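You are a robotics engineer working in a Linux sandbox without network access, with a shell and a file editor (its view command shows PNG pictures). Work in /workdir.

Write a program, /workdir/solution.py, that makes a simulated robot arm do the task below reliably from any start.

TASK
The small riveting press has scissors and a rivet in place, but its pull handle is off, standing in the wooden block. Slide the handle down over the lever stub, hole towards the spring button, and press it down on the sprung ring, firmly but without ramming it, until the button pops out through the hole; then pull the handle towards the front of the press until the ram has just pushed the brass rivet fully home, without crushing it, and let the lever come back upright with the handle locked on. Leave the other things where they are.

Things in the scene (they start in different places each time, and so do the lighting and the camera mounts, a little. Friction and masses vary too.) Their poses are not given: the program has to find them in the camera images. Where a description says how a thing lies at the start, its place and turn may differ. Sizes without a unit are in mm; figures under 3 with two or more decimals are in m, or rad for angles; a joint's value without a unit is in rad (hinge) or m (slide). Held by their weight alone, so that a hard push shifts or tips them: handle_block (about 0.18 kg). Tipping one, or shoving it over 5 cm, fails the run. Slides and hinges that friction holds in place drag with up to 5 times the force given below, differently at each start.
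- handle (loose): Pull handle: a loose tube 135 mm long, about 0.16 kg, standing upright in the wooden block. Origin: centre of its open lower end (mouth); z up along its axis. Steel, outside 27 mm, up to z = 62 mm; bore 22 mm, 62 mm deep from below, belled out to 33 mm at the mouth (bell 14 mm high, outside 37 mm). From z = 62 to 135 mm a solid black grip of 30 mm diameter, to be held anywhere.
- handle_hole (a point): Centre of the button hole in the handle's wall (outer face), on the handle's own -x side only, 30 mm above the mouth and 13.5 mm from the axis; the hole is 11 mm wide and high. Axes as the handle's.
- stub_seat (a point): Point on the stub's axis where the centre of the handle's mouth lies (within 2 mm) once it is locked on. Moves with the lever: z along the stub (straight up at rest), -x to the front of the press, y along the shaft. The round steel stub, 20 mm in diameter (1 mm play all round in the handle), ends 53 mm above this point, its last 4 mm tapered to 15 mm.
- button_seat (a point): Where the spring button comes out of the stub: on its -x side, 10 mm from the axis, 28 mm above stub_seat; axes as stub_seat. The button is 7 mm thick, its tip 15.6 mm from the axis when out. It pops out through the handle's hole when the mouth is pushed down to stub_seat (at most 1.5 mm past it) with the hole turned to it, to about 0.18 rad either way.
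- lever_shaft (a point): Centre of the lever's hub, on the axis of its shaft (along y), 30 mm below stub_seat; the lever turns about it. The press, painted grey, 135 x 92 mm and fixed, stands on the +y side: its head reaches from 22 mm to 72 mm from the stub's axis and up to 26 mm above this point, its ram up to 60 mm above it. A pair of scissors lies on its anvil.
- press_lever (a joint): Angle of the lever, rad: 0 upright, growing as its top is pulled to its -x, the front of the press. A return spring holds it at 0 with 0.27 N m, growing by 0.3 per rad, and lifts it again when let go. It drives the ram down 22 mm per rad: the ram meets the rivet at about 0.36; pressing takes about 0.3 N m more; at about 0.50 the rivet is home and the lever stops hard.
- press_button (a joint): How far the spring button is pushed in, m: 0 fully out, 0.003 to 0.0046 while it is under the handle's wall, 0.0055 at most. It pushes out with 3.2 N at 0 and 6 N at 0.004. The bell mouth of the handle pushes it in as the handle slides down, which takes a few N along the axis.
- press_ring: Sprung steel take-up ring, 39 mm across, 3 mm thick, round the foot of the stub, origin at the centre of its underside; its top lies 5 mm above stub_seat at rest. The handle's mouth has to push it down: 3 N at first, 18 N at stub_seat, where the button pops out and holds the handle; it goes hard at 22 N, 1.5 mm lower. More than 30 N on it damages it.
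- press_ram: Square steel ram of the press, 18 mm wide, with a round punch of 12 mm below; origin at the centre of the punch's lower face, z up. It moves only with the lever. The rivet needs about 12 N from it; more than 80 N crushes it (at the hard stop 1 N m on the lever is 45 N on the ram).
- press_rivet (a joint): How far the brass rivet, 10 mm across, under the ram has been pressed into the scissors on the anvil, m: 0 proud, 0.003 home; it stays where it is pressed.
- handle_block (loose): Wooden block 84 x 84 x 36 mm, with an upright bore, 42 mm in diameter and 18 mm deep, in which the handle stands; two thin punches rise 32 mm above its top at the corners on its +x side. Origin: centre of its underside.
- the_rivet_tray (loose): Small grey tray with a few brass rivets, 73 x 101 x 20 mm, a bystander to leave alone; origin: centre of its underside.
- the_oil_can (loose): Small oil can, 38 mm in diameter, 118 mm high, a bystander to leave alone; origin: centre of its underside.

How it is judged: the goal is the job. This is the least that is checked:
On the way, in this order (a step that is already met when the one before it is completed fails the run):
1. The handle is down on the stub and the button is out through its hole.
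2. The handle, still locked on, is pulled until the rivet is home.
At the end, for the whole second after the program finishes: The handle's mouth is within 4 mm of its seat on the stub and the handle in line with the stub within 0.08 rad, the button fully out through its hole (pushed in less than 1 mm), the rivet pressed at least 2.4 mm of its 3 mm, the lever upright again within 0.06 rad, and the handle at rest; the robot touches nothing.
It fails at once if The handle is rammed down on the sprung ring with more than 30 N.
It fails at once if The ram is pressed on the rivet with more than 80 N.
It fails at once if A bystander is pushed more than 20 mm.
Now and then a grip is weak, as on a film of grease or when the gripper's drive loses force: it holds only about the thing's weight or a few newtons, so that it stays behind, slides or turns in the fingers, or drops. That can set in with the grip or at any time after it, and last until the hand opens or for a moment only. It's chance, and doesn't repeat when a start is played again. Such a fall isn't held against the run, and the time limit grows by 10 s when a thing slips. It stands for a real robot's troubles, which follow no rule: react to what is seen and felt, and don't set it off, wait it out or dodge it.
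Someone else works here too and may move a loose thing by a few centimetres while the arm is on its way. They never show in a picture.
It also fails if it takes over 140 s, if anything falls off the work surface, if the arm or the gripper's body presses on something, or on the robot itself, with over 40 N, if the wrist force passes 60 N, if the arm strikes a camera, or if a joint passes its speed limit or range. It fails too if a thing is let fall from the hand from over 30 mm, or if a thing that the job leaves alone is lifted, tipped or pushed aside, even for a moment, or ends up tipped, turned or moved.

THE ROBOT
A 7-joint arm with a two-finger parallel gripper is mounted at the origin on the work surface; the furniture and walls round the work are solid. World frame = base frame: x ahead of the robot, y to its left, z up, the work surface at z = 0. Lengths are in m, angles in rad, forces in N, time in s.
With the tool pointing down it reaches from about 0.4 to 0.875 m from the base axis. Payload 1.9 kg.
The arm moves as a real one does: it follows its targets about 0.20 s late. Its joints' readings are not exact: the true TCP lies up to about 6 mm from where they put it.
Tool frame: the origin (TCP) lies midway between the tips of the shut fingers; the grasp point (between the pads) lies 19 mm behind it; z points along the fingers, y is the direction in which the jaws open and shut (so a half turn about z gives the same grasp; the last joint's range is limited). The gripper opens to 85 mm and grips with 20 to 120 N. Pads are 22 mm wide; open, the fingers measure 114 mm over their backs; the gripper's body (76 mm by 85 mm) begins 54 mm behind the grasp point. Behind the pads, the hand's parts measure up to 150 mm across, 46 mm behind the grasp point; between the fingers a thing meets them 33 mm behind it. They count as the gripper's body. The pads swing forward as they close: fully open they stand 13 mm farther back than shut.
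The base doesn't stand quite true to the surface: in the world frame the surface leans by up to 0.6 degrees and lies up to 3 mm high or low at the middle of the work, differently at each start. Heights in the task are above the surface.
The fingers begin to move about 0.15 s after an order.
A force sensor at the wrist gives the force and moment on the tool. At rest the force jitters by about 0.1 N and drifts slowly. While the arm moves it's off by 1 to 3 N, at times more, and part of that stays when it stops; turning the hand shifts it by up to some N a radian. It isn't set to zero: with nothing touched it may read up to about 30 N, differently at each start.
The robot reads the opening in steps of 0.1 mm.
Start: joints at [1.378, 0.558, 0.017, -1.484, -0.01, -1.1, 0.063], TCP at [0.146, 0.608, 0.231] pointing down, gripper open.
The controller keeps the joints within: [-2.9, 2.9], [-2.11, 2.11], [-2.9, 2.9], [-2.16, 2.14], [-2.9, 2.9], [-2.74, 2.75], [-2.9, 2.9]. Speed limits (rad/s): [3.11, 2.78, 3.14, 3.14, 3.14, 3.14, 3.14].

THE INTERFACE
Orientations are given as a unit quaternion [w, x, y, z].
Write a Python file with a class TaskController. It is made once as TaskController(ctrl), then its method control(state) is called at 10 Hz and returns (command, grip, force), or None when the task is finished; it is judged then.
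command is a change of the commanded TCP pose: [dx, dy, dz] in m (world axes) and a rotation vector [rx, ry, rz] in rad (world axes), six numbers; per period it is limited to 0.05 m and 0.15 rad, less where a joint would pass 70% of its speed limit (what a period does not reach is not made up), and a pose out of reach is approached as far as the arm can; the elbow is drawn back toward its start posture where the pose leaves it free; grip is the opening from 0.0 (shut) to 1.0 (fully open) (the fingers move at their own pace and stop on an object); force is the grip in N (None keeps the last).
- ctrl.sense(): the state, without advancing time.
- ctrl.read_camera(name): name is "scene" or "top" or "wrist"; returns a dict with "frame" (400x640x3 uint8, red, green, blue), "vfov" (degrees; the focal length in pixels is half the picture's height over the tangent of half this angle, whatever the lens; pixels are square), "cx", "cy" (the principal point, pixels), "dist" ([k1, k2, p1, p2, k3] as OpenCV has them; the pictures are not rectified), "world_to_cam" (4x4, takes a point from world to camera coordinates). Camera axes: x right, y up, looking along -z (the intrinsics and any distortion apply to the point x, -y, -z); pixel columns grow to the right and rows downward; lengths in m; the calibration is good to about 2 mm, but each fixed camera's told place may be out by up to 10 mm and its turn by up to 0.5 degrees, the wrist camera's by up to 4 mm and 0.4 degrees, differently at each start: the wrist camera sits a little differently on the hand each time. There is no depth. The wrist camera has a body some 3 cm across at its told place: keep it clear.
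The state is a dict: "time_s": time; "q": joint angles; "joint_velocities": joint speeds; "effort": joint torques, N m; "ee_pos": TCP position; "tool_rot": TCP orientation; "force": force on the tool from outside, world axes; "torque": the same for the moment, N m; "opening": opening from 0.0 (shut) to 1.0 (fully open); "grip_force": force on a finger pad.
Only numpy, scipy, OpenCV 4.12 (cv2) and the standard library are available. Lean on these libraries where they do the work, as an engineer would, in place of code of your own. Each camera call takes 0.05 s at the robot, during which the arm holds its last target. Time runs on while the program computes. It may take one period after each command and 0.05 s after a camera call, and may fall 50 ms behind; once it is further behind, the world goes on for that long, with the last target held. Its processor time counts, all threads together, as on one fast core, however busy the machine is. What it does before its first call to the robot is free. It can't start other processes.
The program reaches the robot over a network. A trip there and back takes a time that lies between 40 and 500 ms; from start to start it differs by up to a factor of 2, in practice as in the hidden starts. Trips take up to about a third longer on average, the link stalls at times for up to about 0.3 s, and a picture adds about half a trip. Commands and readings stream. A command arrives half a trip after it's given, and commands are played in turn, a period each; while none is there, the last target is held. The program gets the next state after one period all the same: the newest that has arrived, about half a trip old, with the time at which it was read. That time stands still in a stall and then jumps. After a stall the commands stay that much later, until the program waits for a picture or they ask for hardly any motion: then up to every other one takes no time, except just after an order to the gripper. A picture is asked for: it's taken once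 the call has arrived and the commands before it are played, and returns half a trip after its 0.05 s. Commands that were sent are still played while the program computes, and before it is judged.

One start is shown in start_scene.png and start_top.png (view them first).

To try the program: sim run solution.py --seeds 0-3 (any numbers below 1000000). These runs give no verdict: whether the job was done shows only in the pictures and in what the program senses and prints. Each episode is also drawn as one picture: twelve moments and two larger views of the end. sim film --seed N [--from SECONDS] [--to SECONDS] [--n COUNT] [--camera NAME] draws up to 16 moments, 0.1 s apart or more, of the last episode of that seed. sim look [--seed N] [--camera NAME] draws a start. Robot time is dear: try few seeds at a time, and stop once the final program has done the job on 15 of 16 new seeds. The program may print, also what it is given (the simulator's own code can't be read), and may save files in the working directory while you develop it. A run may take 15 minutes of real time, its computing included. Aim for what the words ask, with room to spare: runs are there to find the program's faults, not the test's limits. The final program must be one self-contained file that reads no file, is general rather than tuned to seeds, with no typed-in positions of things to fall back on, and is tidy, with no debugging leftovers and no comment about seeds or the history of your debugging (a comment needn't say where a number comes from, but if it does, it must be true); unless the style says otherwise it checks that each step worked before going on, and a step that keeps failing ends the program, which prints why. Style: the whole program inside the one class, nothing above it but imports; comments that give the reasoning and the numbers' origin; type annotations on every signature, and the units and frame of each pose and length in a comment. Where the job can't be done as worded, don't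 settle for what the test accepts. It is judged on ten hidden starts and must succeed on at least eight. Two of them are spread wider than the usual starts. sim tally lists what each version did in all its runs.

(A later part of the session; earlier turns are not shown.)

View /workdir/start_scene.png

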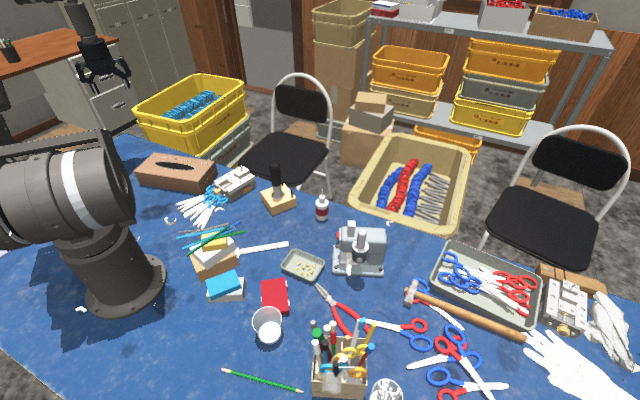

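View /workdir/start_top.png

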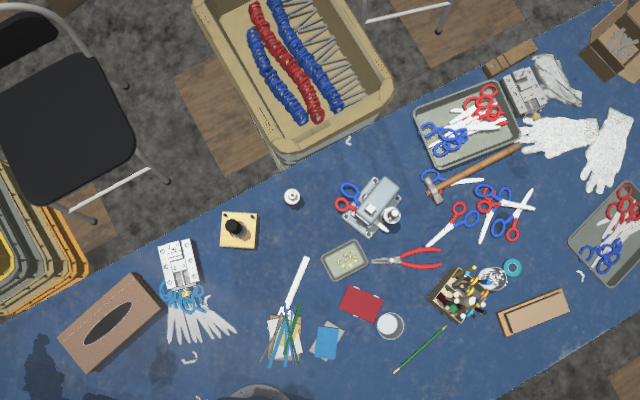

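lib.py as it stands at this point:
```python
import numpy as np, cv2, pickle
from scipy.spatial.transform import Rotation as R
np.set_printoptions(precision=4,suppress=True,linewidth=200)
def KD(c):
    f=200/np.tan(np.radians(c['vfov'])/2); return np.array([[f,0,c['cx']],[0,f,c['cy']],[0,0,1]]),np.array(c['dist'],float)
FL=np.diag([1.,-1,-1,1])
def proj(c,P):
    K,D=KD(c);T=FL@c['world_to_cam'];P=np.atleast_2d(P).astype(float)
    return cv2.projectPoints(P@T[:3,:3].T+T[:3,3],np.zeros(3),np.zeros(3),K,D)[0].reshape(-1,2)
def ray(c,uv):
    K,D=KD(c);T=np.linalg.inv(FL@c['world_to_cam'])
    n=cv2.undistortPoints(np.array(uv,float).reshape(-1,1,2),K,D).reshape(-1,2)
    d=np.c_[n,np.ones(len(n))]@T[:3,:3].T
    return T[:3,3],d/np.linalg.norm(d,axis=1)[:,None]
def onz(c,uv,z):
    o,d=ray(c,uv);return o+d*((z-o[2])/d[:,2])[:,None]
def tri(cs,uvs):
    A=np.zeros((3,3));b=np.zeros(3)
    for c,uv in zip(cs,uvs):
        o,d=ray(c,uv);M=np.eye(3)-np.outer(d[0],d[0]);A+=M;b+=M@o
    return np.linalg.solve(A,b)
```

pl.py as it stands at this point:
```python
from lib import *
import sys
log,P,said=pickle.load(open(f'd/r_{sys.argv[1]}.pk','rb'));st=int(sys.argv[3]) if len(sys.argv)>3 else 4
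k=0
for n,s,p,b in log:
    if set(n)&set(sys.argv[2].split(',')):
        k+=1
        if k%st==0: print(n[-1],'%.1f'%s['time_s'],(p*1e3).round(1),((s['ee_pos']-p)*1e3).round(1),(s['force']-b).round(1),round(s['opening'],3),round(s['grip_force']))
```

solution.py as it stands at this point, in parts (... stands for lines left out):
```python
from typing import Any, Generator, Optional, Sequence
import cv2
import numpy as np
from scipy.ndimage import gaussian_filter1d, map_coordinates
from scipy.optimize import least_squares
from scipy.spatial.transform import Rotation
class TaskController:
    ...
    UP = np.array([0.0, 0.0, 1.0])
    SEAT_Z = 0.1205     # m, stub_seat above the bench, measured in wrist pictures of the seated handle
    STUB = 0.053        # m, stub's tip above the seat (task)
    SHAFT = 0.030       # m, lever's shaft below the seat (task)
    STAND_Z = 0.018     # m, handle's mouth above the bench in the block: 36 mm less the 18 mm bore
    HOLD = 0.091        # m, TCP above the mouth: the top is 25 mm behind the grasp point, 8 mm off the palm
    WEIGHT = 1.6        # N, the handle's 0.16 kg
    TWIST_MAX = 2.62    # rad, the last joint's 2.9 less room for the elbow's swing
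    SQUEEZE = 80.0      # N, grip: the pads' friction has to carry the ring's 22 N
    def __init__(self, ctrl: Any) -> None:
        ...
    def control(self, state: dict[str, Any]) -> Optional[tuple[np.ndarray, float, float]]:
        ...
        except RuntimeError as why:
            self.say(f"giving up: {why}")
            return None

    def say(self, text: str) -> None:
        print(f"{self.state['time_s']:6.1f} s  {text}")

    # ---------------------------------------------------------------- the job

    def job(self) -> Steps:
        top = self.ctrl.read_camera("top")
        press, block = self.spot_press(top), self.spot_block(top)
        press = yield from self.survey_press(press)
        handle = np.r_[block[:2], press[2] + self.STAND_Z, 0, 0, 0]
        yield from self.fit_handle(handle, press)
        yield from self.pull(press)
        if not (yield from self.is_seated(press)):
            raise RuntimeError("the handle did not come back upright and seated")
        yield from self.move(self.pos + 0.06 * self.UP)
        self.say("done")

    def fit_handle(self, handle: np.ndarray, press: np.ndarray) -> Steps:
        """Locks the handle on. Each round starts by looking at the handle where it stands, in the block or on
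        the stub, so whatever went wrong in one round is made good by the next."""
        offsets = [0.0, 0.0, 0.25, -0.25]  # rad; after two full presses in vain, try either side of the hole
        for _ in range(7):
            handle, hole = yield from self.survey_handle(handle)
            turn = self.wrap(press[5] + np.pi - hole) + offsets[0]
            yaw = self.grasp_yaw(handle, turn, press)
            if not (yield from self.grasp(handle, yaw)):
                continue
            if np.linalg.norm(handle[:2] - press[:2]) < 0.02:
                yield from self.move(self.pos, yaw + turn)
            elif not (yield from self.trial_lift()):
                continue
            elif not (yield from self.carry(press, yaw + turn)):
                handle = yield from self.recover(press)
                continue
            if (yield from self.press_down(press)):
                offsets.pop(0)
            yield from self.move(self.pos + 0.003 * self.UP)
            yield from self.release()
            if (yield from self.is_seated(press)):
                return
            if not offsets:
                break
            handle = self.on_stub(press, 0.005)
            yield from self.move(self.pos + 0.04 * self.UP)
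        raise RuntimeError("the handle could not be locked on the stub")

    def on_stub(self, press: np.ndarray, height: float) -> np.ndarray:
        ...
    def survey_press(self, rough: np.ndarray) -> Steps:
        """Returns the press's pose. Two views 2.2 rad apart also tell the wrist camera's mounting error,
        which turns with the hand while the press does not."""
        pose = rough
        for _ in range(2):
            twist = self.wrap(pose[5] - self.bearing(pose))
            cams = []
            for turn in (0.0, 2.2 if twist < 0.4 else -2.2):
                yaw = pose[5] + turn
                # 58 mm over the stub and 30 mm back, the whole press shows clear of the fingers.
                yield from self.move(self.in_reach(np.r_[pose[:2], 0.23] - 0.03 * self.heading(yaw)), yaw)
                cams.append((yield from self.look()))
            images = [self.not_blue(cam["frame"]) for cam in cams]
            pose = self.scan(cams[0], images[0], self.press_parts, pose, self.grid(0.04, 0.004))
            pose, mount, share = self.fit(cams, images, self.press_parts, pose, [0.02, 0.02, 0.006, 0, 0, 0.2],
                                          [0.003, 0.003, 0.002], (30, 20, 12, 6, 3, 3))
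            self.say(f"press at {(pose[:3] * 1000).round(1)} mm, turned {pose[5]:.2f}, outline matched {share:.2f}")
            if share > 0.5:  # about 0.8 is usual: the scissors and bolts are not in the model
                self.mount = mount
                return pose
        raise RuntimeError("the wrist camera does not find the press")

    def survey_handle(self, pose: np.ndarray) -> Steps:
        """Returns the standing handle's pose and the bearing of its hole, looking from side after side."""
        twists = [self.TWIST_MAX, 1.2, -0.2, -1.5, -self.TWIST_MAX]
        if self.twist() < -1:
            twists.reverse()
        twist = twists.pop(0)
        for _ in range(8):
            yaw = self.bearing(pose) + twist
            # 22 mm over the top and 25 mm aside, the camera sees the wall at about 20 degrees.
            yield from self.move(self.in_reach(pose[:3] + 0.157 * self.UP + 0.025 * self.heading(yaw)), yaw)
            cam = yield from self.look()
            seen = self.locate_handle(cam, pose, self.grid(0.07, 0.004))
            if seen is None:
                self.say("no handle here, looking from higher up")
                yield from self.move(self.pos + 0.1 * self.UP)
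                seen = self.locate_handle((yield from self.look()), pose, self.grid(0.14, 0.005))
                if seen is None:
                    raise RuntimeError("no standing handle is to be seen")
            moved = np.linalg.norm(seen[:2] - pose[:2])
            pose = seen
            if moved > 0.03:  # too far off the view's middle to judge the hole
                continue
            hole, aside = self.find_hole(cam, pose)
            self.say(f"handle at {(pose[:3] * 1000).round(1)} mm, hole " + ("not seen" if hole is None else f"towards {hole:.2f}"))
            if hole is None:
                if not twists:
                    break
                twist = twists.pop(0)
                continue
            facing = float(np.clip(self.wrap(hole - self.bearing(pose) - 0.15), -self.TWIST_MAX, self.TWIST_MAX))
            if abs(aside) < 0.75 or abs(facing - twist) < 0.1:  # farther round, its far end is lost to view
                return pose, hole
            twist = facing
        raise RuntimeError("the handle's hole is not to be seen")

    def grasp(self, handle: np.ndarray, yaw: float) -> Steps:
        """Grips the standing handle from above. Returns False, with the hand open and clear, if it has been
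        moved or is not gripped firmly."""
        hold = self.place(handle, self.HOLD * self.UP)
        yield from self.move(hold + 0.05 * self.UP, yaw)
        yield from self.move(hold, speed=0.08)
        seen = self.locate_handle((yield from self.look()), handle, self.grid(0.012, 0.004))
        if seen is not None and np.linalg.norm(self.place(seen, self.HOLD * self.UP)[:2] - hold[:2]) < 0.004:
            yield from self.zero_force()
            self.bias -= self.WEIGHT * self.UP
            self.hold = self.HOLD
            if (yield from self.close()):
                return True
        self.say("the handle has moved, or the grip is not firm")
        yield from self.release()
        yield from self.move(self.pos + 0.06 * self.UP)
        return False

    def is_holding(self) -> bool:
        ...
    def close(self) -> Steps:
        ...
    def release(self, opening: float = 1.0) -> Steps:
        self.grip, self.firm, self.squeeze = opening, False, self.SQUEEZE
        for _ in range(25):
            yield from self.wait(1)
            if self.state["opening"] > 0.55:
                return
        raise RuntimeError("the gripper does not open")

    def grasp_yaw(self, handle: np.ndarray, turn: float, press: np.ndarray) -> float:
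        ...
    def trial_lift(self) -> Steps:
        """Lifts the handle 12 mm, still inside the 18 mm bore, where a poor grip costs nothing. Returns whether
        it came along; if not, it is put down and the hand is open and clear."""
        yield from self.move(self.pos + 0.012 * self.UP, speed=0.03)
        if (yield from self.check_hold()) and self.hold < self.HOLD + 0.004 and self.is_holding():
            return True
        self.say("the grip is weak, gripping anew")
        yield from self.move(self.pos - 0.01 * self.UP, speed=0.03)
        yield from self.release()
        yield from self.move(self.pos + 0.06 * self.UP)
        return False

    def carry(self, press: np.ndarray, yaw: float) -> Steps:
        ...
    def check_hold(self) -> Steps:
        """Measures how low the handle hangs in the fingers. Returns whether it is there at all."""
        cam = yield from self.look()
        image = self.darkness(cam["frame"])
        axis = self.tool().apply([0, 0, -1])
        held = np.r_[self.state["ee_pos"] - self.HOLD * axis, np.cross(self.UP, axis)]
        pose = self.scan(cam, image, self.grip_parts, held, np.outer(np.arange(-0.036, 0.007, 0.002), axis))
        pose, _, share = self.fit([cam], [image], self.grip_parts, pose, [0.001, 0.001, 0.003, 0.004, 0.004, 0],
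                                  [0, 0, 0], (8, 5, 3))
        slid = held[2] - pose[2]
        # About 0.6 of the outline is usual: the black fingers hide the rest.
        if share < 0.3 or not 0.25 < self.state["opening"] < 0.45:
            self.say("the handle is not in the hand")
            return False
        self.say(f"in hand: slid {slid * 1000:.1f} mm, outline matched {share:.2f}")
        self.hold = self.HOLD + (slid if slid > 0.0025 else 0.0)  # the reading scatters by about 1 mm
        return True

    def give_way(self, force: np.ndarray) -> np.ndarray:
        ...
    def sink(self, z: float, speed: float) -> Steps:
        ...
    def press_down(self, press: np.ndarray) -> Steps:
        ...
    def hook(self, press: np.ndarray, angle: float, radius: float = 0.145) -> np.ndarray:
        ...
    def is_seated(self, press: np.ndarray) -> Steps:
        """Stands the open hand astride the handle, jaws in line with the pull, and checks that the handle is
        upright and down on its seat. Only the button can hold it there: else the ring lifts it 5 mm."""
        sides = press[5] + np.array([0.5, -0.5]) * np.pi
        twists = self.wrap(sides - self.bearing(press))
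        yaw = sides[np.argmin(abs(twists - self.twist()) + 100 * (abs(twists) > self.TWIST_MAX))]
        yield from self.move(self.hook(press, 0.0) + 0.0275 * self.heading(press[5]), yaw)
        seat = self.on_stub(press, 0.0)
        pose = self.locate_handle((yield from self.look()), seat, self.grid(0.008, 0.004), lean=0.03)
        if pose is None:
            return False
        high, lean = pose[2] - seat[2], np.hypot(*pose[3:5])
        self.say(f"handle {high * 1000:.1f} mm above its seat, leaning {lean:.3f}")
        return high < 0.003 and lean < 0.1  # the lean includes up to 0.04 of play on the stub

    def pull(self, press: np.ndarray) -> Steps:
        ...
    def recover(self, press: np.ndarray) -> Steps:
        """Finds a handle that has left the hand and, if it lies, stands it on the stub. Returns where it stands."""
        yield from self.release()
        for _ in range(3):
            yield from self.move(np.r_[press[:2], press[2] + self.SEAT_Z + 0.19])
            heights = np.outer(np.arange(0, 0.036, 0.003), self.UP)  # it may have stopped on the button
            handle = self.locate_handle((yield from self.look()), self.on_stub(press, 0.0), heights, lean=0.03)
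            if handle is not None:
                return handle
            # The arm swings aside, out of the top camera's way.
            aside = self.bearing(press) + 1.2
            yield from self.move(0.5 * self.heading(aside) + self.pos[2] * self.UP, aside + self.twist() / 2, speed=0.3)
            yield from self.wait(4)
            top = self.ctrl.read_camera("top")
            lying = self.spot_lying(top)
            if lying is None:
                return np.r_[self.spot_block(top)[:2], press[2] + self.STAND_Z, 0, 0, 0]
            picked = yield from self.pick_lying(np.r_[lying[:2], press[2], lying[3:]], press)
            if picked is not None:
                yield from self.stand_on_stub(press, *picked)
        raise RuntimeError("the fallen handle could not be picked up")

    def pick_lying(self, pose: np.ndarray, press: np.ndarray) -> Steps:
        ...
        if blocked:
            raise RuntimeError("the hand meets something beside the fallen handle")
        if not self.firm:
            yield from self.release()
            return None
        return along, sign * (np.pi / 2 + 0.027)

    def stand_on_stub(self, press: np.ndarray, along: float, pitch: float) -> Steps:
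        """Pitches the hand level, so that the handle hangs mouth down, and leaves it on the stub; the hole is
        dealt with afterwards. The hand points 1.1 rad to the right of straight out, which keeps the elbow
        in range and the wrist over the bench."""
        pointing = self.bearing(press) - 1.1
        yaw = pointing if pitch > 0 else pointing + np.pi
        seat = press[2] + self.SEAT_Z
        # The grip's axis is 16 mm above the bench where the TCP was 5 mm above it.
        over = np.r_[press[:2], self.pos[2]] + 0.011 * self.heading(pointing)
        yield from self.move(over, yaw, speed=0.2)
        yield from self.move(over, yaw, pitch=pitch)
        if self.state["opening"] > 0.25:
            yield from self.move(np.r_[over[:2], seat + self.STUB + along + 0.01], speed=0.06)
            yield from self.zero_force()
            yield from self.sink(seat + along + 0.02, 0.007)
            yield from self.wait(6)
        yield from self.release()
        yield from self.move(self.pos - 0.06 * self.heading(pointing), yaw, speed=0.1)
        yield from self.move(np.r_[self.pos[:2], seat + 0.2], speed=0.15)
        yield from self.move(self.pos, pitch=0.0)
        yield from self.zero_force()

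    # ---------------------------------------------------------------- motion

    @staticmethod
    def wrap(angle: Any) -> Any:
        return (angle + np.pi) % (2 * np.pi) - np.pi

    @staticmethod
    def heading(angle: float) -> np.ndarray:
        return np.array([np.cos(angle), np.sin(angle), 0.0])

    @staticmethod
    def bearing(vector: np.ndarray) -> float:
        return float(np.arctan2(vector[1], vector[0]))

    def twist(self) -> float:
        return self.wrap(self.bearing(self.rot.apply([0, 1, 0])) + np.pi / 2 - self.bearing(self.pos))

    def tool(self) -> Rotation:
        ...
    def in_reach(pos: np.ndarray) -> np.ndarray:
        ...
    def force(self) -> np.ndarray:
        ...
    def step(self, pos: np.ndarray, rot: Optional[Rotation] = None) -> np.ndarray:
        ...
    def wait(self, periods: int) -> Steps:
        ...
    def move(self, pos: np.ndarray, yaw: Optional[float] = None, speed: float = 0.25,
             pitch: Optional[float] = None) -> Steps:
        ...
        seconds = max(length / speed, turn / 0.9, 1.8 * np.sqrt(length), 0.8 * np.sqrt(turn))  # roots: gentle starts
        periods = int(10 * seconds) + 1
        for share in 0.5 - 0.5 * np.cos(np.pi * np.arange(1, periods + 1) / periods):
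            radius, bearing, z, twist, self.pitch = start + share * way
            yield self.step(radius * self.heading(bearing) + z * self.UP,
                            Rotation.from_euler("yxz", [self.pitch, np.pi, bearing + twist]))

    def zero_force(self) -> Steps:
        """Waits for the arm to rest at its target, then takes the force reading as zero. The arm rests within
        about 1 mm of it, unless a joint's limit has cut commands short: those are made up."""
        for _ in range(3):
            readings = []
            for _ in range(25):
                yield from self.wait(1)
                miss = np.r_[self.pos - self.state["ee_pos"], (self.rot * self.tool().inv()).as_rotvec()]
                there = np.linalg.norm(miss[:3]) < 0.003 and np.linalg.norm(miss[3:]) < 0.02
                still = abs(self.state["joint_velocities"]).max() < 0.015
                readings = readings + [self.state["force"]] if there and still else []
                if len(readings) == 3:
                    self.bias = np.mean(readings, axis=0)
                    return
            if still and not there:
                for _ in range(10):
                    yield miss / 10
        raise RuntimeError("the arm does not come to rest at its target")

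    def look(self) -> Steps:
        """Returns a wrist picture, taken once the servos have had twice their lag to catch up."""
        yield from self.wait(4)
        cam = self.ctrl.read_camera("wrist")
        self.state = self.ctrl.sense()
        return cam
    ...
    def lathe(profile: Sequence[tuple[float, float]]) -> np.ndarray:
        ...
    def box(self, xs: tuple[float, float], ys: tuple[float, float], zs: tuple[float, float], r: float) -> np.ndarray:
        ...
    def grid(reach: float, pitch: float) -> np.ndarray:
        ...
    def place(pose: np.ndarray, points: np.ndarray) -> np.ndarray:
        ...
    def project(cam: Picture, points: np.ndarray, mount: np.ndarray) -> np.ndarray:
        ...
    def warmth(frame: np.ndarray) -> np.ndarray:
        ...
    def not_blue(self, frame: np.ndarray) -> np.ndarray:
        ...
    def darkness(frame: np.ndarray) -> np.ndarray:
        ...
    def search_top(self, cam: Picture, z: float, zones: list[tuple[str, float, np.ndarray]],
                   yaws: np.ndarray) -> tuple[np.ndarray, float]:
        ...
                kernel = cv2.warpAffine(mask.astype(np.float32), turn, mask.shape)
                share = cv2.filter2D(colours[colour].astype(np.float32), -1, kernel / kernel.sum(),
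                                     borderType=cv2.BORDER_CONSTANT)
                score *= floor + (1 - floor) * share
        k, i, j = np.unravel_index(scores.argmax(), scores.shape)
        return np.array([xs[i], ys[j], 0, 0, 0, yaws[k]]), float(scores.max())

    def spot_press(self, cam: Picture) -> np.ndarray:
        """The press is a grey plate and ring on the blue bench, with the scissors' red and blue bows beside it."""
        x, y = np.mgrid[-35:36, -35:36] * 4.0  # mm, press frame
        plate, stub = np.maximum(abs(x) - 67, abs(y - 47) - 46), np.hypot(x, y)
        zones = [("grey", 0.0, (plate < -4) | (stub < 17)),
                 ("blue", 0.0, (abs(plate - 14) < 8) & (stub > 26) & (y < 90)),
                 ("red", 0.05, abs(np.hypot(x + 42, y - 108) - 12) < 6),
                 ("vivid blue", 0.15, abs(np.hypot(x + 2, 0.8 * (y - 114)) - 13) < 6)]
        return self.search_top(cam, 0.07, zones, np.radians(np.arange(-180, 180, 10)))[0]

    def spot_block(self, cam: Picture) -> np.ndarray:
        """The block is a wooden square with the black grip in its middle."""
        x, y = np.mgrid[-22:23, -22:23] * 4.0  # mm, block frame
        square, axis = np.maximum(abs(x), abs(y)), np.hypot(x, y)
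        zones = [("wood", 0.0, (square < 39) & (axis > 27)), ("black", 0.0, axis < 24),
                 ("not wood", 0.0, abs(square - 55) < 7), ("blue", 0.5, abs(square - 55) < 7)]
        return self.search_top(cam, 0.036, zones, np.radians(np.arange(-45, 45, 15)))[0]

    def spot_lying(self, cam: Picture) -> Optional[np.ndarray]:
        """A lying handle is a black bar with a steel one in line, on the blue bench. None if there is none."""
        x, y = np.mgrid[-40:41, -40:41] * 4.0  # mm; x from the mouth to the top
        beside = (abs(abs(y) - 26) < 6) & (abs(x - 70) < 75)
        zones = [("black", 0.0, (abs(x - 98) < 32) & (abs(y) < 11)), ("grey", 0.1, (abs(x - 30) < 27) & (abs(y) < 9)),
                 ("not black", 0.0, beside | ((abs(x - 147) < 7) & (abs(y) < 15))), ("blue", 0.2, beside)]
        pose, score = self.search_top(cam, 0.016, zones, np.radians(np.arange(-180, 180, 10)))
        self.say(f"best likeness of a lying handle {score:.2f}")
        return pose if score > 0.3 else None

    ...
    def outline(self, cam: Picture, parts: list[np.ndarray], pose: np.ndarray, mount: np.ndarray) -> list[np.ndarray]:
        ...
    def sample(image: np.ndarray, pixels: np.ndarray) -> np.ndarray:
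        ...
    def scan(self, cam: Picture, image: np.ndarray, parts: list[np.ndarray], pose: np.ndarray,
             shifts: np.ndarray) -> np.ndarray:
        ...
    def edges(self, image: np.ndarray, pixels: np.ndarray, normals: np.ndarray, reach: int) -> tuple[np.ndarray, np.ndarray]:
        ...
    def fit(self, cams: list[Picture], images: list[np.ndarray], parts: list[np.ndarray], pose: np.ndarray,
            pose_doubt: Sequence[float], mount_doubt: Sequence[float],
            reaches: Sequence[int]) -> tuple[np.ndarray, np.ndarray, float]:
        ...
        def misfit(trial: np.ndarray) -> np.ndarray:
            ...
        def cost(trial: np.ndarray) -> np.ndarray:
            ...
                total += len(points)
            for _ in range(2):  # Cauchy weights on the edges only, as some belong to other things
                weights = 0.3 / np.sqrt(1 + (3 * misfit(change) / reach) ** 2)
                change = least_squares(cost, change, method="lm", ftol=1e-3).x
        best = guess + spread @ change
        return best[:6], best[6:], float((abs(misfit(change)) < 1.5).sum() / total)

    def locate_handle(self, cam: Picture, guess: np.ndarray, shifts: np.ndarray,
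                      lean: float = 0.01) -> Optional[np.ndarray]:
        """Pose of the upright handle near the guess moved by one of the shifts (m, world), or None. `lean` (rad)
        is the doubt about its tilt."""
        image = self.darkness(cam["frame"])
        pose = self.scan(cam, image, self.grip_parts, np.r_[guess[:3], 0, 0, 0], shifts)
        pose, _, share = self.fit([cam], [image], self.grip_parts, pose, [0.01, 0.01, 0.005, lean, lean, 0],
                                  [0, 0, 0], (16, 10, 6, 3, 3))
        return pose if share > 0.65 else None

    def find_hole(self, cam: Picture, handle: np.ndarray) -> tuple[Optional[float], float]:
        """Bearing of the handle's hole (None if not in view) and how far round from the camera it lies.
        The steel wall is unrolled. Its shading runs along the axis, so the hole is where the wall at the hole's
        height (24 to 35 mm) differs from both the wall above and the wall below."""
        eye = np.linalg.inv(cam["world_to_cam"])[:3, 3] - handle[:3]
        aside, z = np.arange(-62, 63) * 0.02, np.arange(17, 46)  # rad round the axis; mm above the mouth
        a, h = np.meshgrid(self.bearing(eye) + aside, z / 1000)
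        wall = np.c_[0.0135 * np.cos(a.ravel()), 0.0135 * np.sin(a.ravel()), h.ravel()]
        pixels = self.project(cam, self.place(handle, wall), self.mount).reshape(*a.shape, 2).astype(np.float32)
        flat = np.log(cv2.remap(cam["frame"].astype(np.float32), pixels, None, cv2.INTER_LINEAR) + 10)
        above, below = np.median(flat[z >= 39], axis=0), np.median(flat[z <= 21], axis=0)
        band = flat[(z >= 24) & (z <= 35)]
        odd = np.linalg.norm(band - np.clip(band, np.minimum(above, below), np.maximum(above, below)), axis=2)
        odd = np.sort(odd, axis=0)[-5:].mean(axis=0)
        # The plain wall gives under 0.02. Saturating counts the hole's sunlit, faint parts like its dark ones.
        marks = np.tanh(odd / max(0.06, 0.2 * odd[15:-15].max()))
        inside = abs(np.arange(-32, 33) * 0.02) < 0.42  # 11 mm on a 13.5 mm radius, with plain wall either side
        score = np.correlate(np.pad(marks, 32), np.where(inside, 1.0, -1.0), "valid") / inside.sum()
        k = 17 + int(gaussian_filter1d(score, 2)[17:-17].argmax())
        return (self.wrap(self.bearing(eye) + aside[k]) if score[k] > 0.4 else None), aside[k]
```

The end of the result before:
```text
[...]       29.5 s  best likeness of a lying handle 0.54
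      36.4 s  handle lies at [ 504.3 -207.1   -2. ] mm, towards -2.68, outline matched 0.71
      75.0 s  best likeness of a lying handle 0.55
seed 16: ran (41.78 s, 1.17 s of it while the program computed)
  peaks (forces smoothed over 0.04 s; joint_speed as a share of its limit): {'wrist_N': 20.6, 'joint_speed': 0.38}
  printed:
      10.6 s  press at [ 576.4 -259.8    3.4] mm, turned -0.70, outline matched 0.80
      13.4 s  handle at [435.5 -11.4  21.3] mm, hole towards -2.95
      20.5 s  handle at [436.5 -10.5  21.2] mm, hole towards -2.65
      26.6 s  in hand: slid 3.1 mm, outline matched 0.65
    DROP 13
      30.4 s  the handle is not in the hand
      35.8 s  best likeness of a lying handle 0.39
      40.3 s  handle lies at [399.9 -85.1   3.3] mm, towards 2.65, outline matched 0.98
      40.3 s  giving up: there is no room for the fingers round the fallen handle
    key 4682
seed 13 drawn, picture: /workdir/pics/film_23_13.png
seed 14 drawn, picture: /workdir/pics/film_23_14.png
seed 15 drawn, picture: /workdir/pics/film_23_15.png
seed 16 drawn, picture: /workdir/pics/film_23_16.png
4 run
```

```bash
cd /workdir; python3 -c "
from lib import *
im=[]
for k in ('1991','5306','4682'):
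  log,P,said=pickle.load(open(f'd/r_{k}.pk','rb'));t=[c for c in P if c['name']=='top'][-1]
  im.append(np.hstack([cv2.resize(t['frame'][110:310,160:480,::-1],None,fx=2,fy=2),P[-1]['frame'][...,::-1]]))
cv2.imwrite('m.png',np.vstack(im))"; python3 pl.py 1991 pick_lying 3 | tail -42;  sim film --seed 15 --from 36 --to 79 --n 16
```

View /workdir/m.png

View /workdir/pics/film_23_15.png

```text
wait 34.6 [ 471.9 -168.5  105.4] [0.7 1.7 0.8] [0.9 0.1 1.6] 0.6 0
wait 34.9 [ 471.9 -168.5  105.4] [-0.2  0.7 -0.5] [0.8 0.2 1.4] 0.6 0
wait 35.2 [ 471.9 -168.5  105.4] [0.2 0.4 0.8] [0.5 0.2 1.5] 0.6 0
wait 35.5 [ 471.9 -168.5  105.4] [0.1 0.3 0.9] [0.6 0.2 1.4] 0.6 0
wait 35.8 [ 471.9 -168.5  105.4] [0.2 0.3 0.9] [0.7 0.1 1.5] 0.6 0
wait 36.1 [ 471.9 -168.5  105.4] [0.2 0.3 0.9] [0.6 0.2 1.4] 0.6 0
wait 36.4 [ 471.9 -168.5  105.4] [0.2 0.3 0.9] [0.6 0.2 1.5] 0.6 0
wait 36.7 [ 471.9 -168.5  105.4] [0.2 0.3 0.9] [0.7 0.2 1.5] 0.6 0
wait 37.0 [ 471.9 -168.5  105.4] [0.2 0.3 0.9] [0.6 0.2 1.5] 0.6 0
wait 37.3 [ 471.9 -168.5  105.4] [0.2 0.3 0.9] [0.6 0.2 1.5] 0.6 0
wait 37.6 [ 471.9 -168.5  105.4] [0.2 0.3 0.9] [0.7 0.2 1.5] 0.6 0
wait 37.9 [ 471.9 -168.5  105.4] [0.2 0.3 0.9] [0.6 0.2 1.6] 0.6 0
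wait 38.2 [ 471.9 -168.5  105.4] [0.2 0.3 0.9] [0.7 0.2 1.5] 0.6 0
wait 38.5 [ 471.9 -168.5  105.4] [0.2 0.3 0.9] [0.6 0.1 1.5] 0.6 0
wait 38.8 [ 471.9 -168.5  105.4] [0.1 0.3 0.9] [0.7 0.1 1.4] 0.6 0
wait 39.1 [ 471.9 -168.5  105.4] [0.2 0.3 0.9] [0.7 0.2 1.5] 0.6 0
wait 39.4 [ 471.9 -168.5  105.4] [0.2 0.3 0.9] [0.5 0.2 1.4] 0.6 0
pick_lying 39.7 [ 471.9 -168.5   99.4] [0.2 0.3 6.9] [0.1 0.1 0.1] 0.6 0
pick_lying 40.0 [ 471.9 -168.5   93.4] [ 0.2  0.3 12.9] [-0.   0.   0.1] 0.6 0
pick_lying 40.3 [ 471.9 -168.5   87.4] [ 1.3  0.1 17.3] [ 0.  -0.1  0.8] 0.6 0
pick_lying 40.6 [ 471.9 -168.5   81.4] [ 0.3  0.3 15. ] [-0.1 -0.2  0.5] 0.6 0
pick_lying 40.9 [ 471.9 -168.5   75.4] [ 0.2  0.3 14.7] [ 0.5 -0.1  0.5] 0.6 0
pick_lying 41.2 [ 471.9 -168.5   69.4] [ 0.2  0.3 14.7] [ 0.1 -0.4 -0. ] 0.6 0
pick_lying 41.5 [ 471.9 -168.5   63.4] [ 0.2  0.3 14.7] [-0.2  0.  -0.1] 0.6 0
pick_lying 41.8 [ 471.9 -168.5   57.4] [ 0.2  0.2 15. ] [0.1 0.3 0. ] 0.6 0
pick_lying 42.1 [ 471.9 -168.5   51.4] [ 0.1  0.2 14.7] [ 0. -0.  0.] 0.6 0
pick_lying 42.4 [ 471.9 -168.5   45.4] [ 0.1  0.1 14.7] [-0.1 -0.4  0.7] 0.6 0
pick_lying 42.7 [ 471.9 -168.5   39.4] [ 0.1 -0.  14.9] [ 0.1 -0.5  0.8] 0.6 0
pick_lying 43.0 [ 471.9 -168.5   33.4] [ 0.1 -0.2 14.9] [-0.1  0.   0.3] 0.6 0
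pick_lying 43.3 [ 471.9 -168.5   27.4] [ 0.1  0.1 15.2] [-0.2  0.1  0.4] 0.6 0
pick_lying 43.6 [ 471.9 -168.5   21.4] [ 0.1  0.3 14.8] [ 0.4 -0.2  0.6] 0.6 0
pick_lying 43.9 [ 471.9 -168.5   15.4] [ 0.2  0.3 14.6] [ 0.1 -0.3  0.7] 0.6 0
pick_lying 44.2 [ 471.9 -168.5    9.4] [ 0.2  0.3 14.6] [0.  0.  0.8] 0.6 0
wait 44.5 [ 471.9 -168.5    5.4] [-0.4  0.7 12.8] [-1.1  1.7  0.1] 0.6 0
wait 44.8 [ 471.9 -168.5    5.4] [1.1 0.5 6.7] [1.2 4.3 2.1] 0.6 0
wait 45.1 [ 471.9 -168.5    5.4] [0.2 0.9 1.5] [2.7 5.2 1.5] 0.6 0
move 45.4 [ 471.9 -168.5   22.5] [  0.2   1.  -16.4] [2.1 4.9 1.5] 0.6 0
move 45.7 [ 471.9 -168.5   69.7] [  0.2   0.9 -63.6] [2.2 4.8 1.7] 0.6 0
move 46.0 [ 471.9 -168.5  135.6] [  -2.6    3.2 -117. ] [ 0.8 -1.2 -0.4] 0.6 0
move 46.3 [ 471.9 -168.5  204.4] [  -4.4    1.3 -144.8] [ 0.1 -0.8 -0.3] 0.6 0
move 46.6 [ 471.9 -168.5  259.3] [  -3.7    1.5 -131.7] [ 1.   1.8 -2.4] 0.6 0
move 46.9 [ 471.9 -168.5  287.3] [ -3.2   1.6 -93.2] [ 1.  -0.8  0.7] 0.6 0
picture: /workdir/pics/part_0_15.png
```

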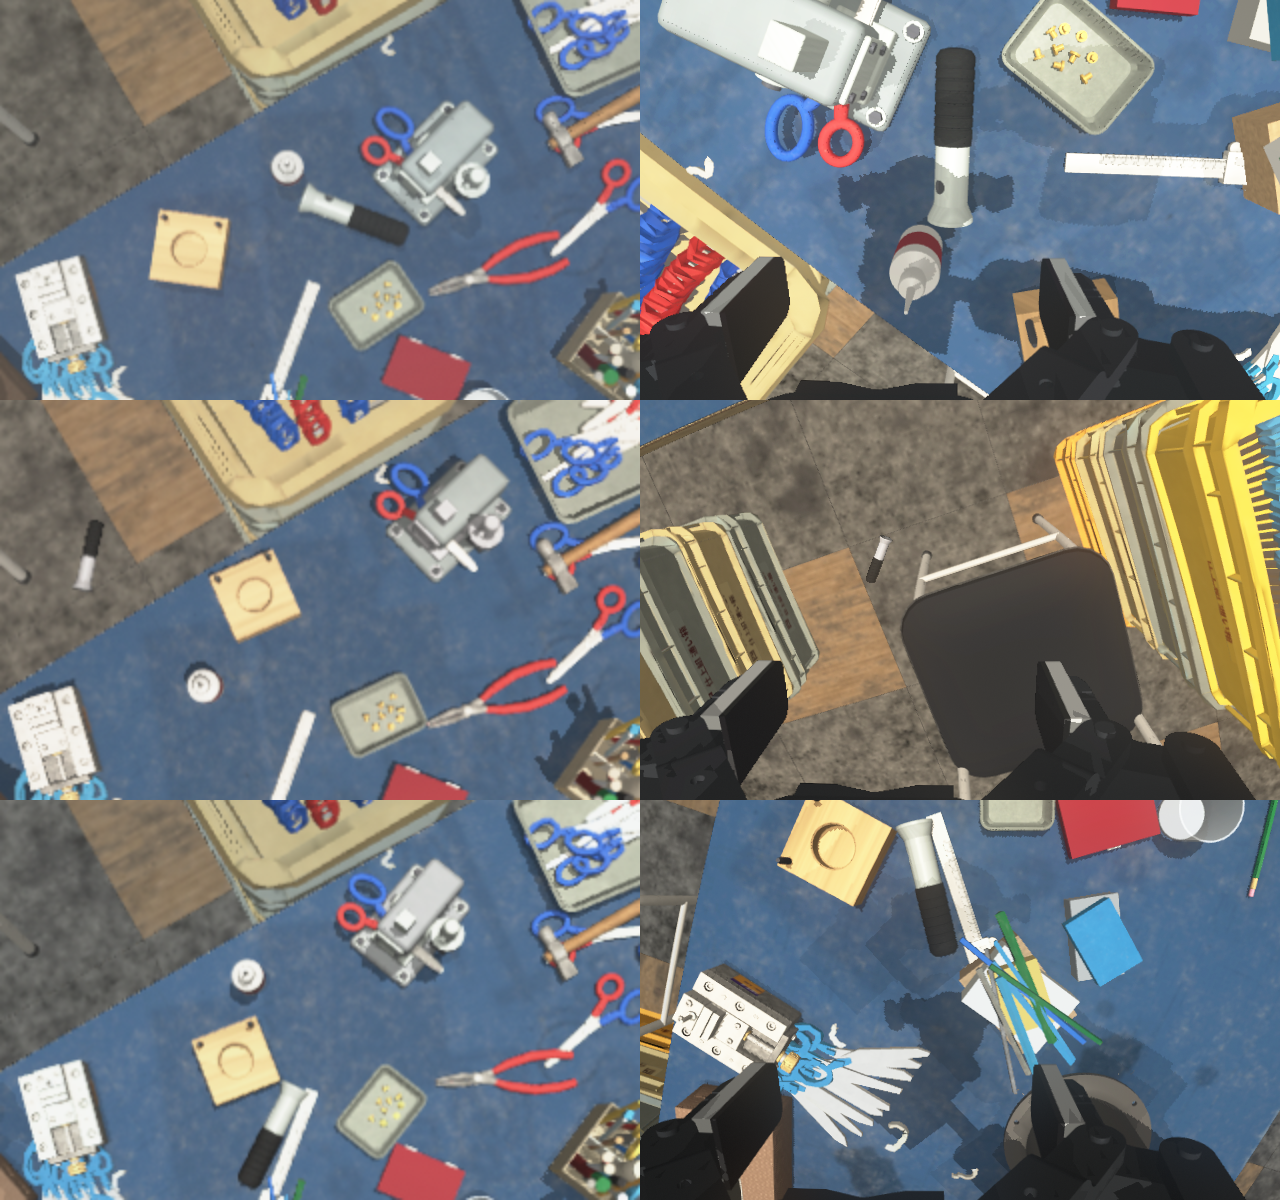

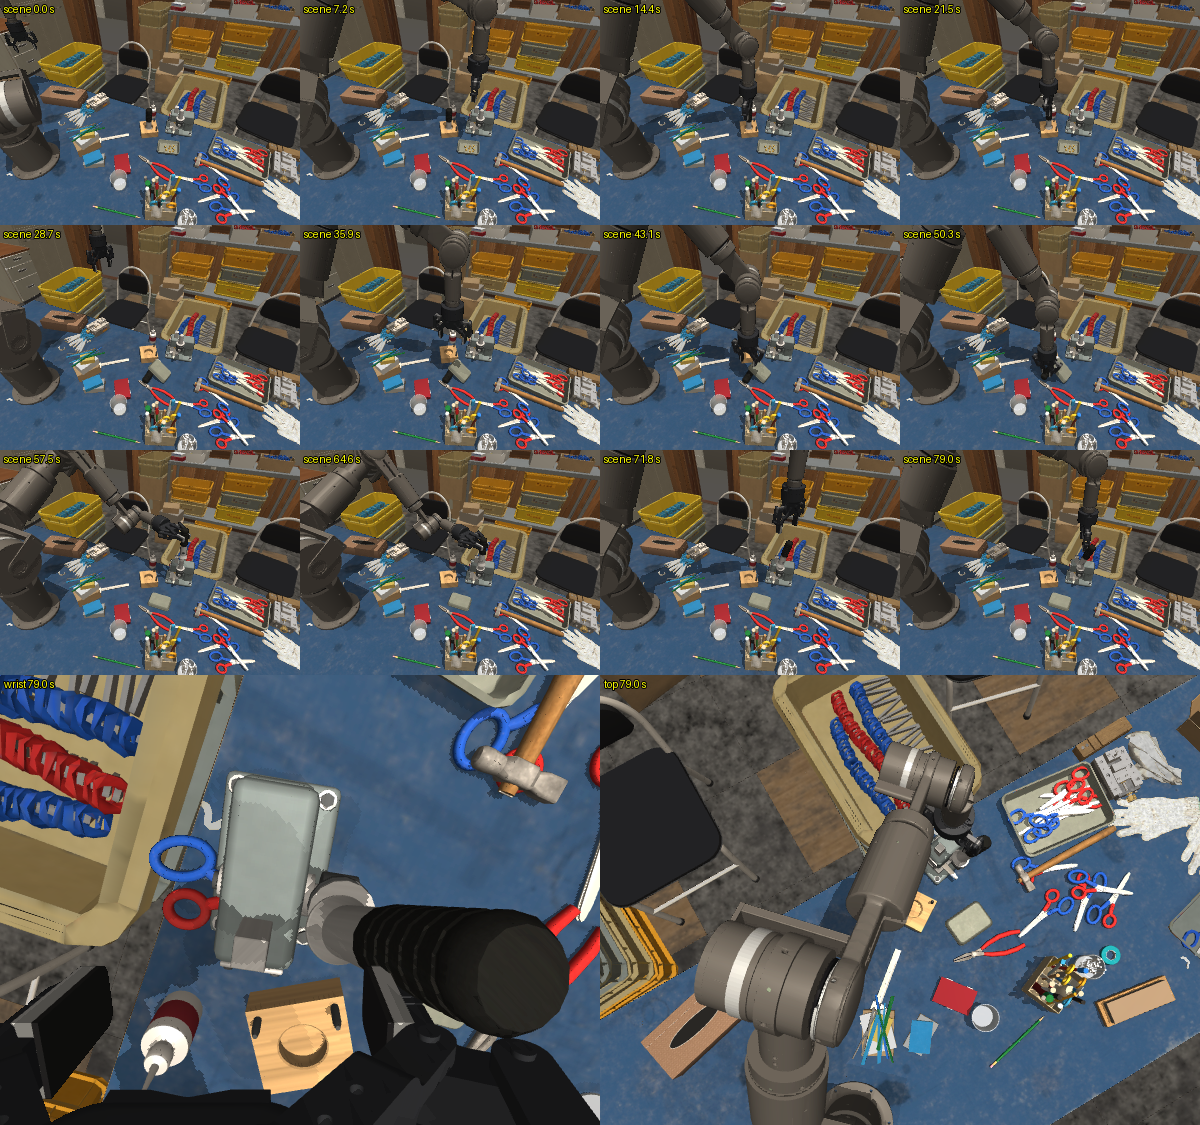

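```bash
cd /workdir; sim film --seed 15 --from 56 --to 72 --n 12 --camera wrist
```

```text
picture: /workdir/pics/part_1_15.png
```

View /workdir/pics/part_1_15.png

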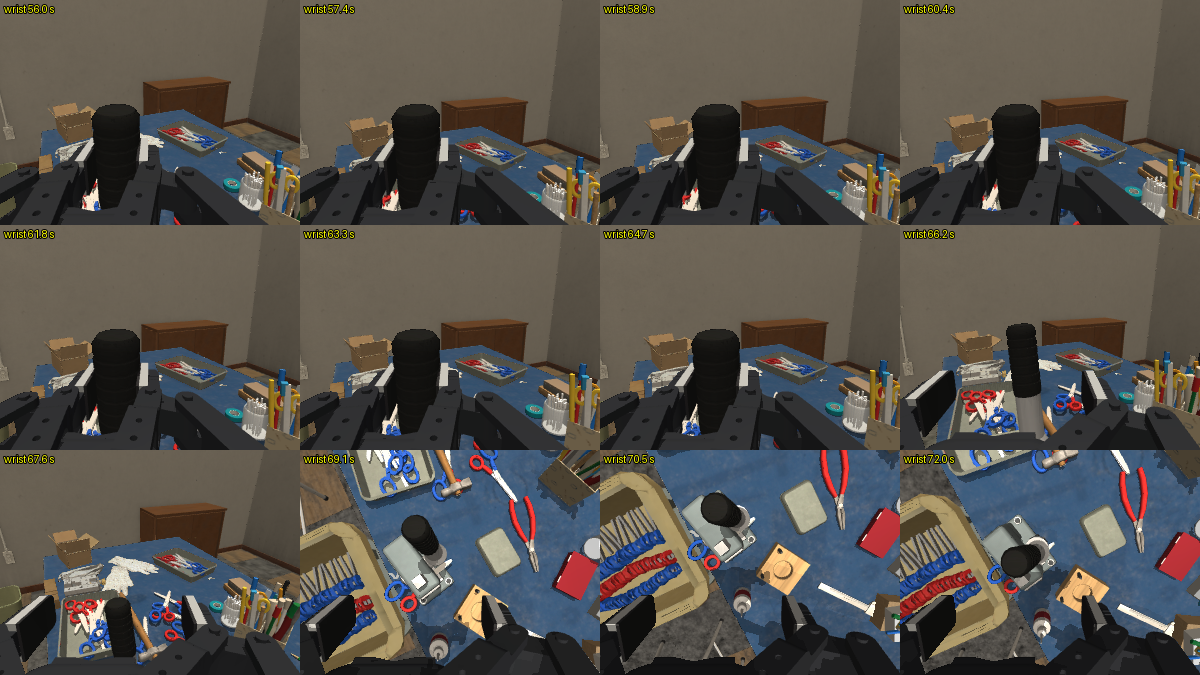

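```bash
cd /workdir; python3 - <<'E'
s=open('solution.py').read()
def rep(a,b):
    global s
    assert s.count(a)==1,a
    s=s.replace(a,b)
def between(a,b,new):
    global s
    i=s.index(a);j=s.index(b,i);s=s[:i]+new+s[j:]
between("    def zero_force(","    def look(",'''    def zero_force(self) -> Steps:
        """Waits for the arm to rest at its target, then takes the force reading as zero. The arm rests within
        about 1 mm of it, unless a joint's limit has cut commands short: those are made up."""
        recent = []
        for period in range(1, 76):
            yield from self.wait(1)
            if self.fresh:
                recent = recent[-3:] + [np.r_[self.state["ee_pos"], self.state["force"]]]
            if len(recent) < 4 or np.ptp(recent, axis=0)[:3].max() > 0.0006:
                continue
            miss = np.r_[self.pos - self.state["ee_pos"], (self.rot * self.tool().inv()).as_rotvec()]
            if np.linalg.norm(miss[:3]) < 0.004 and np.linalg.norm(miss[3:]) < 0.02:
                self.bias = np.mean(recent, axis=0)[3:]
                return
            if period % 25 == 0:  # well past any lag
                for _ in range(10):
                    yield miss / 10
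        raise RuntimeError("the arm does not come to rest at its target")

''')
rep("self.hold < self.HOLD + 0.004 and self.is_holding()","self.hold == self.HOLD and self.is_holding()")
rep("        slid = held[2] - pose[2]\n","        slid = held[2] - pose[2] - 0.0015  # a handle that has not slid reads 1.5 mm, give or take as much\n")
rep("(slid if slid > 0.0025 else 0.0)  # the reading scatters by about 1 mm","(slid if slid > 0.0035 else 0.0)")
rep('''if self.state["opening"] > 0.55:''','''if self.state["opening"] > min(opening - 0.03, 0.6):''')
between("        yield from self.release()\n        for _ in range(3):\n            yield from self.move(np.r_[press[:2]","    def stand_on_stub",'''        high = press[2] + self.SEAT_Z + 0.2  # clear of a handle on the stub, even one stopped by the button
        places = np.vstack([self.grid(0.012, 0.004) + z * self.UP for z in np.arange(0, 0.036, 0.005)])
        yield from self.release()
        for _ in range(3):
            yield from self.move(np.r_[self.pos[:2], high])
            yield from self.move(np.r_[press[:2], high])
            handle = self.locate_handle((yield from self.look()), self.on_stub(press, 0.0), places)
            if handle is not None:
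                return handle
            # The arm swings aside, out of the top camera's way.
            aside = self.bearing(press) + 1.2
            yield from self.move(0.5 * self.heading(aside) + high * self.UP, aside + self.twist() / 2, speed=0.3)
            yield from self.wait(4)
            top = self.ctrl.read_camera("top")
            lying, score = self.spot_lying(top)
            if score < 0.45:  # the clutter scores up to 0.4
                block, score = self.spot_block(top)
                if score < 0.22:  # up to 0.16 with no handle in the block
                    raise RuntimeError("the dropped handle is not to be seen in the open on the bench")
                return np.r_[block[:2], press[2] + self.STAND_Z, 0, 0, 0]
            picked = yield from self.pick_lying(np.r_[lying[:2], press[2], lying[3:]], press)
            if picked is not None:
                yield from self.stand_on_stub(press, *picked)
        raise RuntimeError("the dropped handle could not be stood up")

    def pick_lying(self, pose: np.ndarray, press: np.ndarray) -> Steps:
        """Picks the lying handle up across its grip. Its pose has the origin on the bench under the mouth, and x
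        towards its top. Returns how far (m) from the mouth it is held and the pitch that stands it up, or
        None if it is not in the hand."""
        sign = 1 if abs(self.wrap(pose[5] - self.bearing(pose))) < self.TWIST_MAX - 0.25 else -1
        flip = 0.0 if sign > 0 else np.pi
        # Resting on its bell (radius 18.5 mm) and its grip (15 mm), the axis slopes by 0.027.
        stand_up = np.pi / 2 + 0.027
        parts = [Rotation.from_euler("y", stand_up).apply(self.grip_parts[0]) + 0.0185 * self.UP]
        yield from self.move(self.place(pose, np.array([0.095 - 0.04 * sign, 0, self.pos[2]])), pose[5] + flip)
        cam = yield from self.look()
        image = self.darkness(cam["frame"])
        pose = self.scan(cam, image, parts, pose, self.grid(0.04, 0.004))
        pose, _, share = self.fit([cam], [image], parts, pose, [0.02, 0.02, 0.001, 0, 0, 0.2], [0, 0, 0], (10, 6, 3, 3))
        self.say(f"handle lies at {self.mm(pose)}, towards {pose[5]:.2f}, outline matched {share:.2f}")
        if share < 0.8:
            raise RuntimeError("the dropped handle does not lie flat on the bench")
        # The fingers, half open, come down 21 to 36 mm from the axis, and need bare bench there.
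        prints = np.array([[x, y, 0] for x in range(-12, 13, 4) for y in (-38, -33, -28, -23, 23, 28, 33, 38)]) / 1000
        taken = self.not_blue(cam["frame"]) > 0.6
        crowding, along = min((self.sample(taken * 1.0, self.project(cam, self.place(pose, prints + [x, 0, 0]), self.mount)).mean(), x)
                              for x in (0.078, 0.09, 0.102, 0.114))
        grip = self.place(pose, np.array([along, 0, 0.005]))
        if crowding > 0.15 or self.in_reach(grip)[2] > grip[2]:
            raise RuntimeError("the dropped handle lies too near other things or the base to be gripped")
        yield from self.release(0.5)
        yield from self.move(self.in_reach(grip + 0.12 * self.UP), pose[5] + flip)
        yield from self.zero_force()
        for z in np.linspace(self.pos[2], grip[2], 60):  # 20 mm/s
            if np.linalg.norm(self.force()) > 8:
                yield from self.move(self.pos + 0.12 * self.UP)
                raise RuntimeError("the hand meets something beside the dropped handle")
            yield self.step(np.r_[grip[:2], z])
        yield from self.wait(4)
        if not (yield from self.close()):
            yield from self.release(0.5)
        yield from self.move(np.r_[self.pos[:2], press[2] + self.SEAT_Z + self.STUB + along + 0.03], speed=0.15)
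        if self.firm:
            return along, sign * stand_up
        yield from self.release()
        return None

''')
rep("yield from self.sink(seat + along + 0.02, 0.007)","yield from self.sink(seat + along + 0.025, 0.01)\n            yield from self.sink(seat + along + 0.012, 0.005)  # past the button, short of the ring")
rep("        yield from self.move(self.pos, pitch=0.0)\n        yield from self.zero_force()\n","        yield from self.move(self.pos, pitch=0.0)\n")
rep("np.arange(-180, 180, 10)))[0]","np.arange(-180, 180, 10)))")
rep("np.arange(-45, 45, 15)))[0]","np.arange(-45, 45, 15)))")
rep("def spot_press(self, cam: Picture) -> np.ndarray:","def spot_press(self, cam: Picture) -> tuple[np.ndarray, float]:")
rep("def spot_block(self, cam: Picture) -> np.ndarray:","def spot_block(self, cam: Picture) -> tuple[np.ndarray, float]:")
rep("def spot_lying(self, cam: Picture) -> Optional[np.ndarray]:","def spot_lying(self, cam: Picture) -> tuple[np.ndarray, float]:")
rep(" None if there is none.","")
between("        pose, score = self.search_top(cam, 0.016","    # -----","        return self.search_top(cam, 0.016, zones, np.radians(np.arange(-180, 180, 10)))\n\n")
rep("press, block = self.spot_press(top), self.spot_block(top)","(press, _), (block, _) = self.spot_press(top), self.spot_block(top)")
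between("    def locate_handle","    def find_hole",'''    def locate_handle(self, cam: Picture, guess: np.ndarray, shifts: np.ndarray) -> Optional[np.ndarray]:
        """Pose of the upright handle near the guess moved by one of the shifts (m, world), or None."""
        lean = 0.04 if guess[2] > self.SEAT_Z / 2 else 0.01  # rad: its play on the stub, or the bench's slope
        image = self.darkness(cam["frame"])
        pose = self.scan(cam, image, self.grip_parts, np.r_[guess[:3], 0, 0, 0], shifts)
        pose, _, share = self.fit([cam], [image], self.grip_parts, pose, [0.01, 0.01, 0.005, lean, lean, 0],
                                  [0, 0, 0], (16, 10, 6, 3, 3))
        return pose if share > 0.65 else None

''')
rep(", lean=0.03)",")")
s=s.replace("{(pose[:3] * 1000).round(1)} mm","{self.mm(pose)}")
rep('''    # ---------------------------------------------------------------- the job
''','''    @staticmethod
    def mm(pose: np.ndarray) -> str:
        return "[{:.1f} {:.1f} {:.1f}] mm".format(*pose[:3] * 1000)

    # ---------------------------------------------------------------- the job
''')
open('solution.py','w').write(s)
E
cat solution.py dbg_tail.py > dbg.py; cat dbg.py drop_tail.py > drop.py; sim run drop.py --seeds 13; sim run drop.py --seeds 17-19
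```

```text
seed 13: ran (73.08 s, 1.52 s of it while the program computed)
  peaks (forces smoothed over 0.04 s; joint_speed as a share of its limit): {'wrist_N': 26.32, 'joint_speed': 0.38}
  printed:
      10.2 s  press at [510.6 -284.9 0.8] mm, turned -0.80, outline matched 0.86
      13.1 s  handle at [441.5 45.1 21.0] mm, hole towards 2.85
      18.1 s  in hand: slid -0.0 mm, outline matched 0.58
    DROP 18
      21.9 s  the handle is not in the hand
      33.3 s  handle lies at [493.1 -85.0 0.7] mm, towards -1.89, outline matched 1.00
      71.6 s  handle lies at [476.5 -230.3 0.8] mm, towards -0.98, outline matched 0.14
      71.6 s  giving up: the dropped handle does not lie flat on the bench
    key 1991
seed 13 drawn, picture: /workdir/pics/film_24_13.png
1 run
seed 17: ran (39.44 s, 1.31 s of it while the program computed)
  peaks (forces smoothed over 0.04 s; joint_speed as a share of its limit): {'wrist_N': 12.55, 'joint_speed': 0.38}
  printed:
      10.7 s  press at [491.6 -291.5 1.1] mm, turned -0.69, outline matched 0.82
      13.7 s  handle at [470.9 26.2 22.2] mm, hole towards -2.98
      19.4 s  in hand: slid 11.5 mm, outline matched 0.70
      19.4 s  the grip is weak, gripping anew
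      22.6 s  handle at [470.9 26.2 22.7] mm, hole towards -2.98
      27.7 s  in hand: slid -0.4 mm, outline matched 0.66
    DROP 12
      31.5 s  the handle is not in the hand
      36.7 s  giving up: the dropped handle is not to be seen in the open on the bench
    key 10819
seed 18: ran (36.54 s, 1.3 s of it while the program computed)
  peaks (forces smoothed over 0.04 s; joint_speed as a share of its limit): {'wrist_N': 16.32, 'joint_speed': 0.37}
  printed:
      10.4 s  press at [488.9 -321.4 2.3] mm, turned -0.82, outline matched 0.82
      12.8 s  handle at [491.2 -82.6 20.7] mm, hole towards 2.82
      18.1 s  in hand: slid 11.4 mm, outline matched 0.70
      18.1 s  the grip is weak, gripping anew
      21.0 s  handle at [492.3 -82.9 20.8] mm, hole towards 2.79
      25.7 s  in hand: slid -0.3 mm, outline matched 0.68
    DROP 16
      29.0 s  the handle is not in the hand
      34.1 s  giving up: the dropped handle is not to be seen in the open on the bench
    key 4589
seed 19: ran (29.49 s, 1.25 s of it while the program computed)
  peaks (forces smoothed over 0.04 s; joint_speed as a share of its limit): {'wrist_N': 6.78, 'joint_speed': 0.38}
  printed:
      10.2 s  press at [558.4 -244.2 -0.5] mm, turned -0.84, outline matched 0.83
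      13.0 s  handle at [473.2 38.4 18.5] mm, hole towards 2.80
      18.1 s  in hand: slid 0.4 mm, outline matched 0.65
    DROP 19
      21.7 s  the handle is not in the hand
      26.9 s  giving up: the dropped handle is not to be seen in the open on the bench
    key 3446
seed 17 drawn, picture: /workdir/pics/film_27_17.png
seed 18 drawn, picture: /workdir/pics/film_27_18.png
seed 19 drawn, picture: /workdir/pics/film_27_19.png
3 run
```

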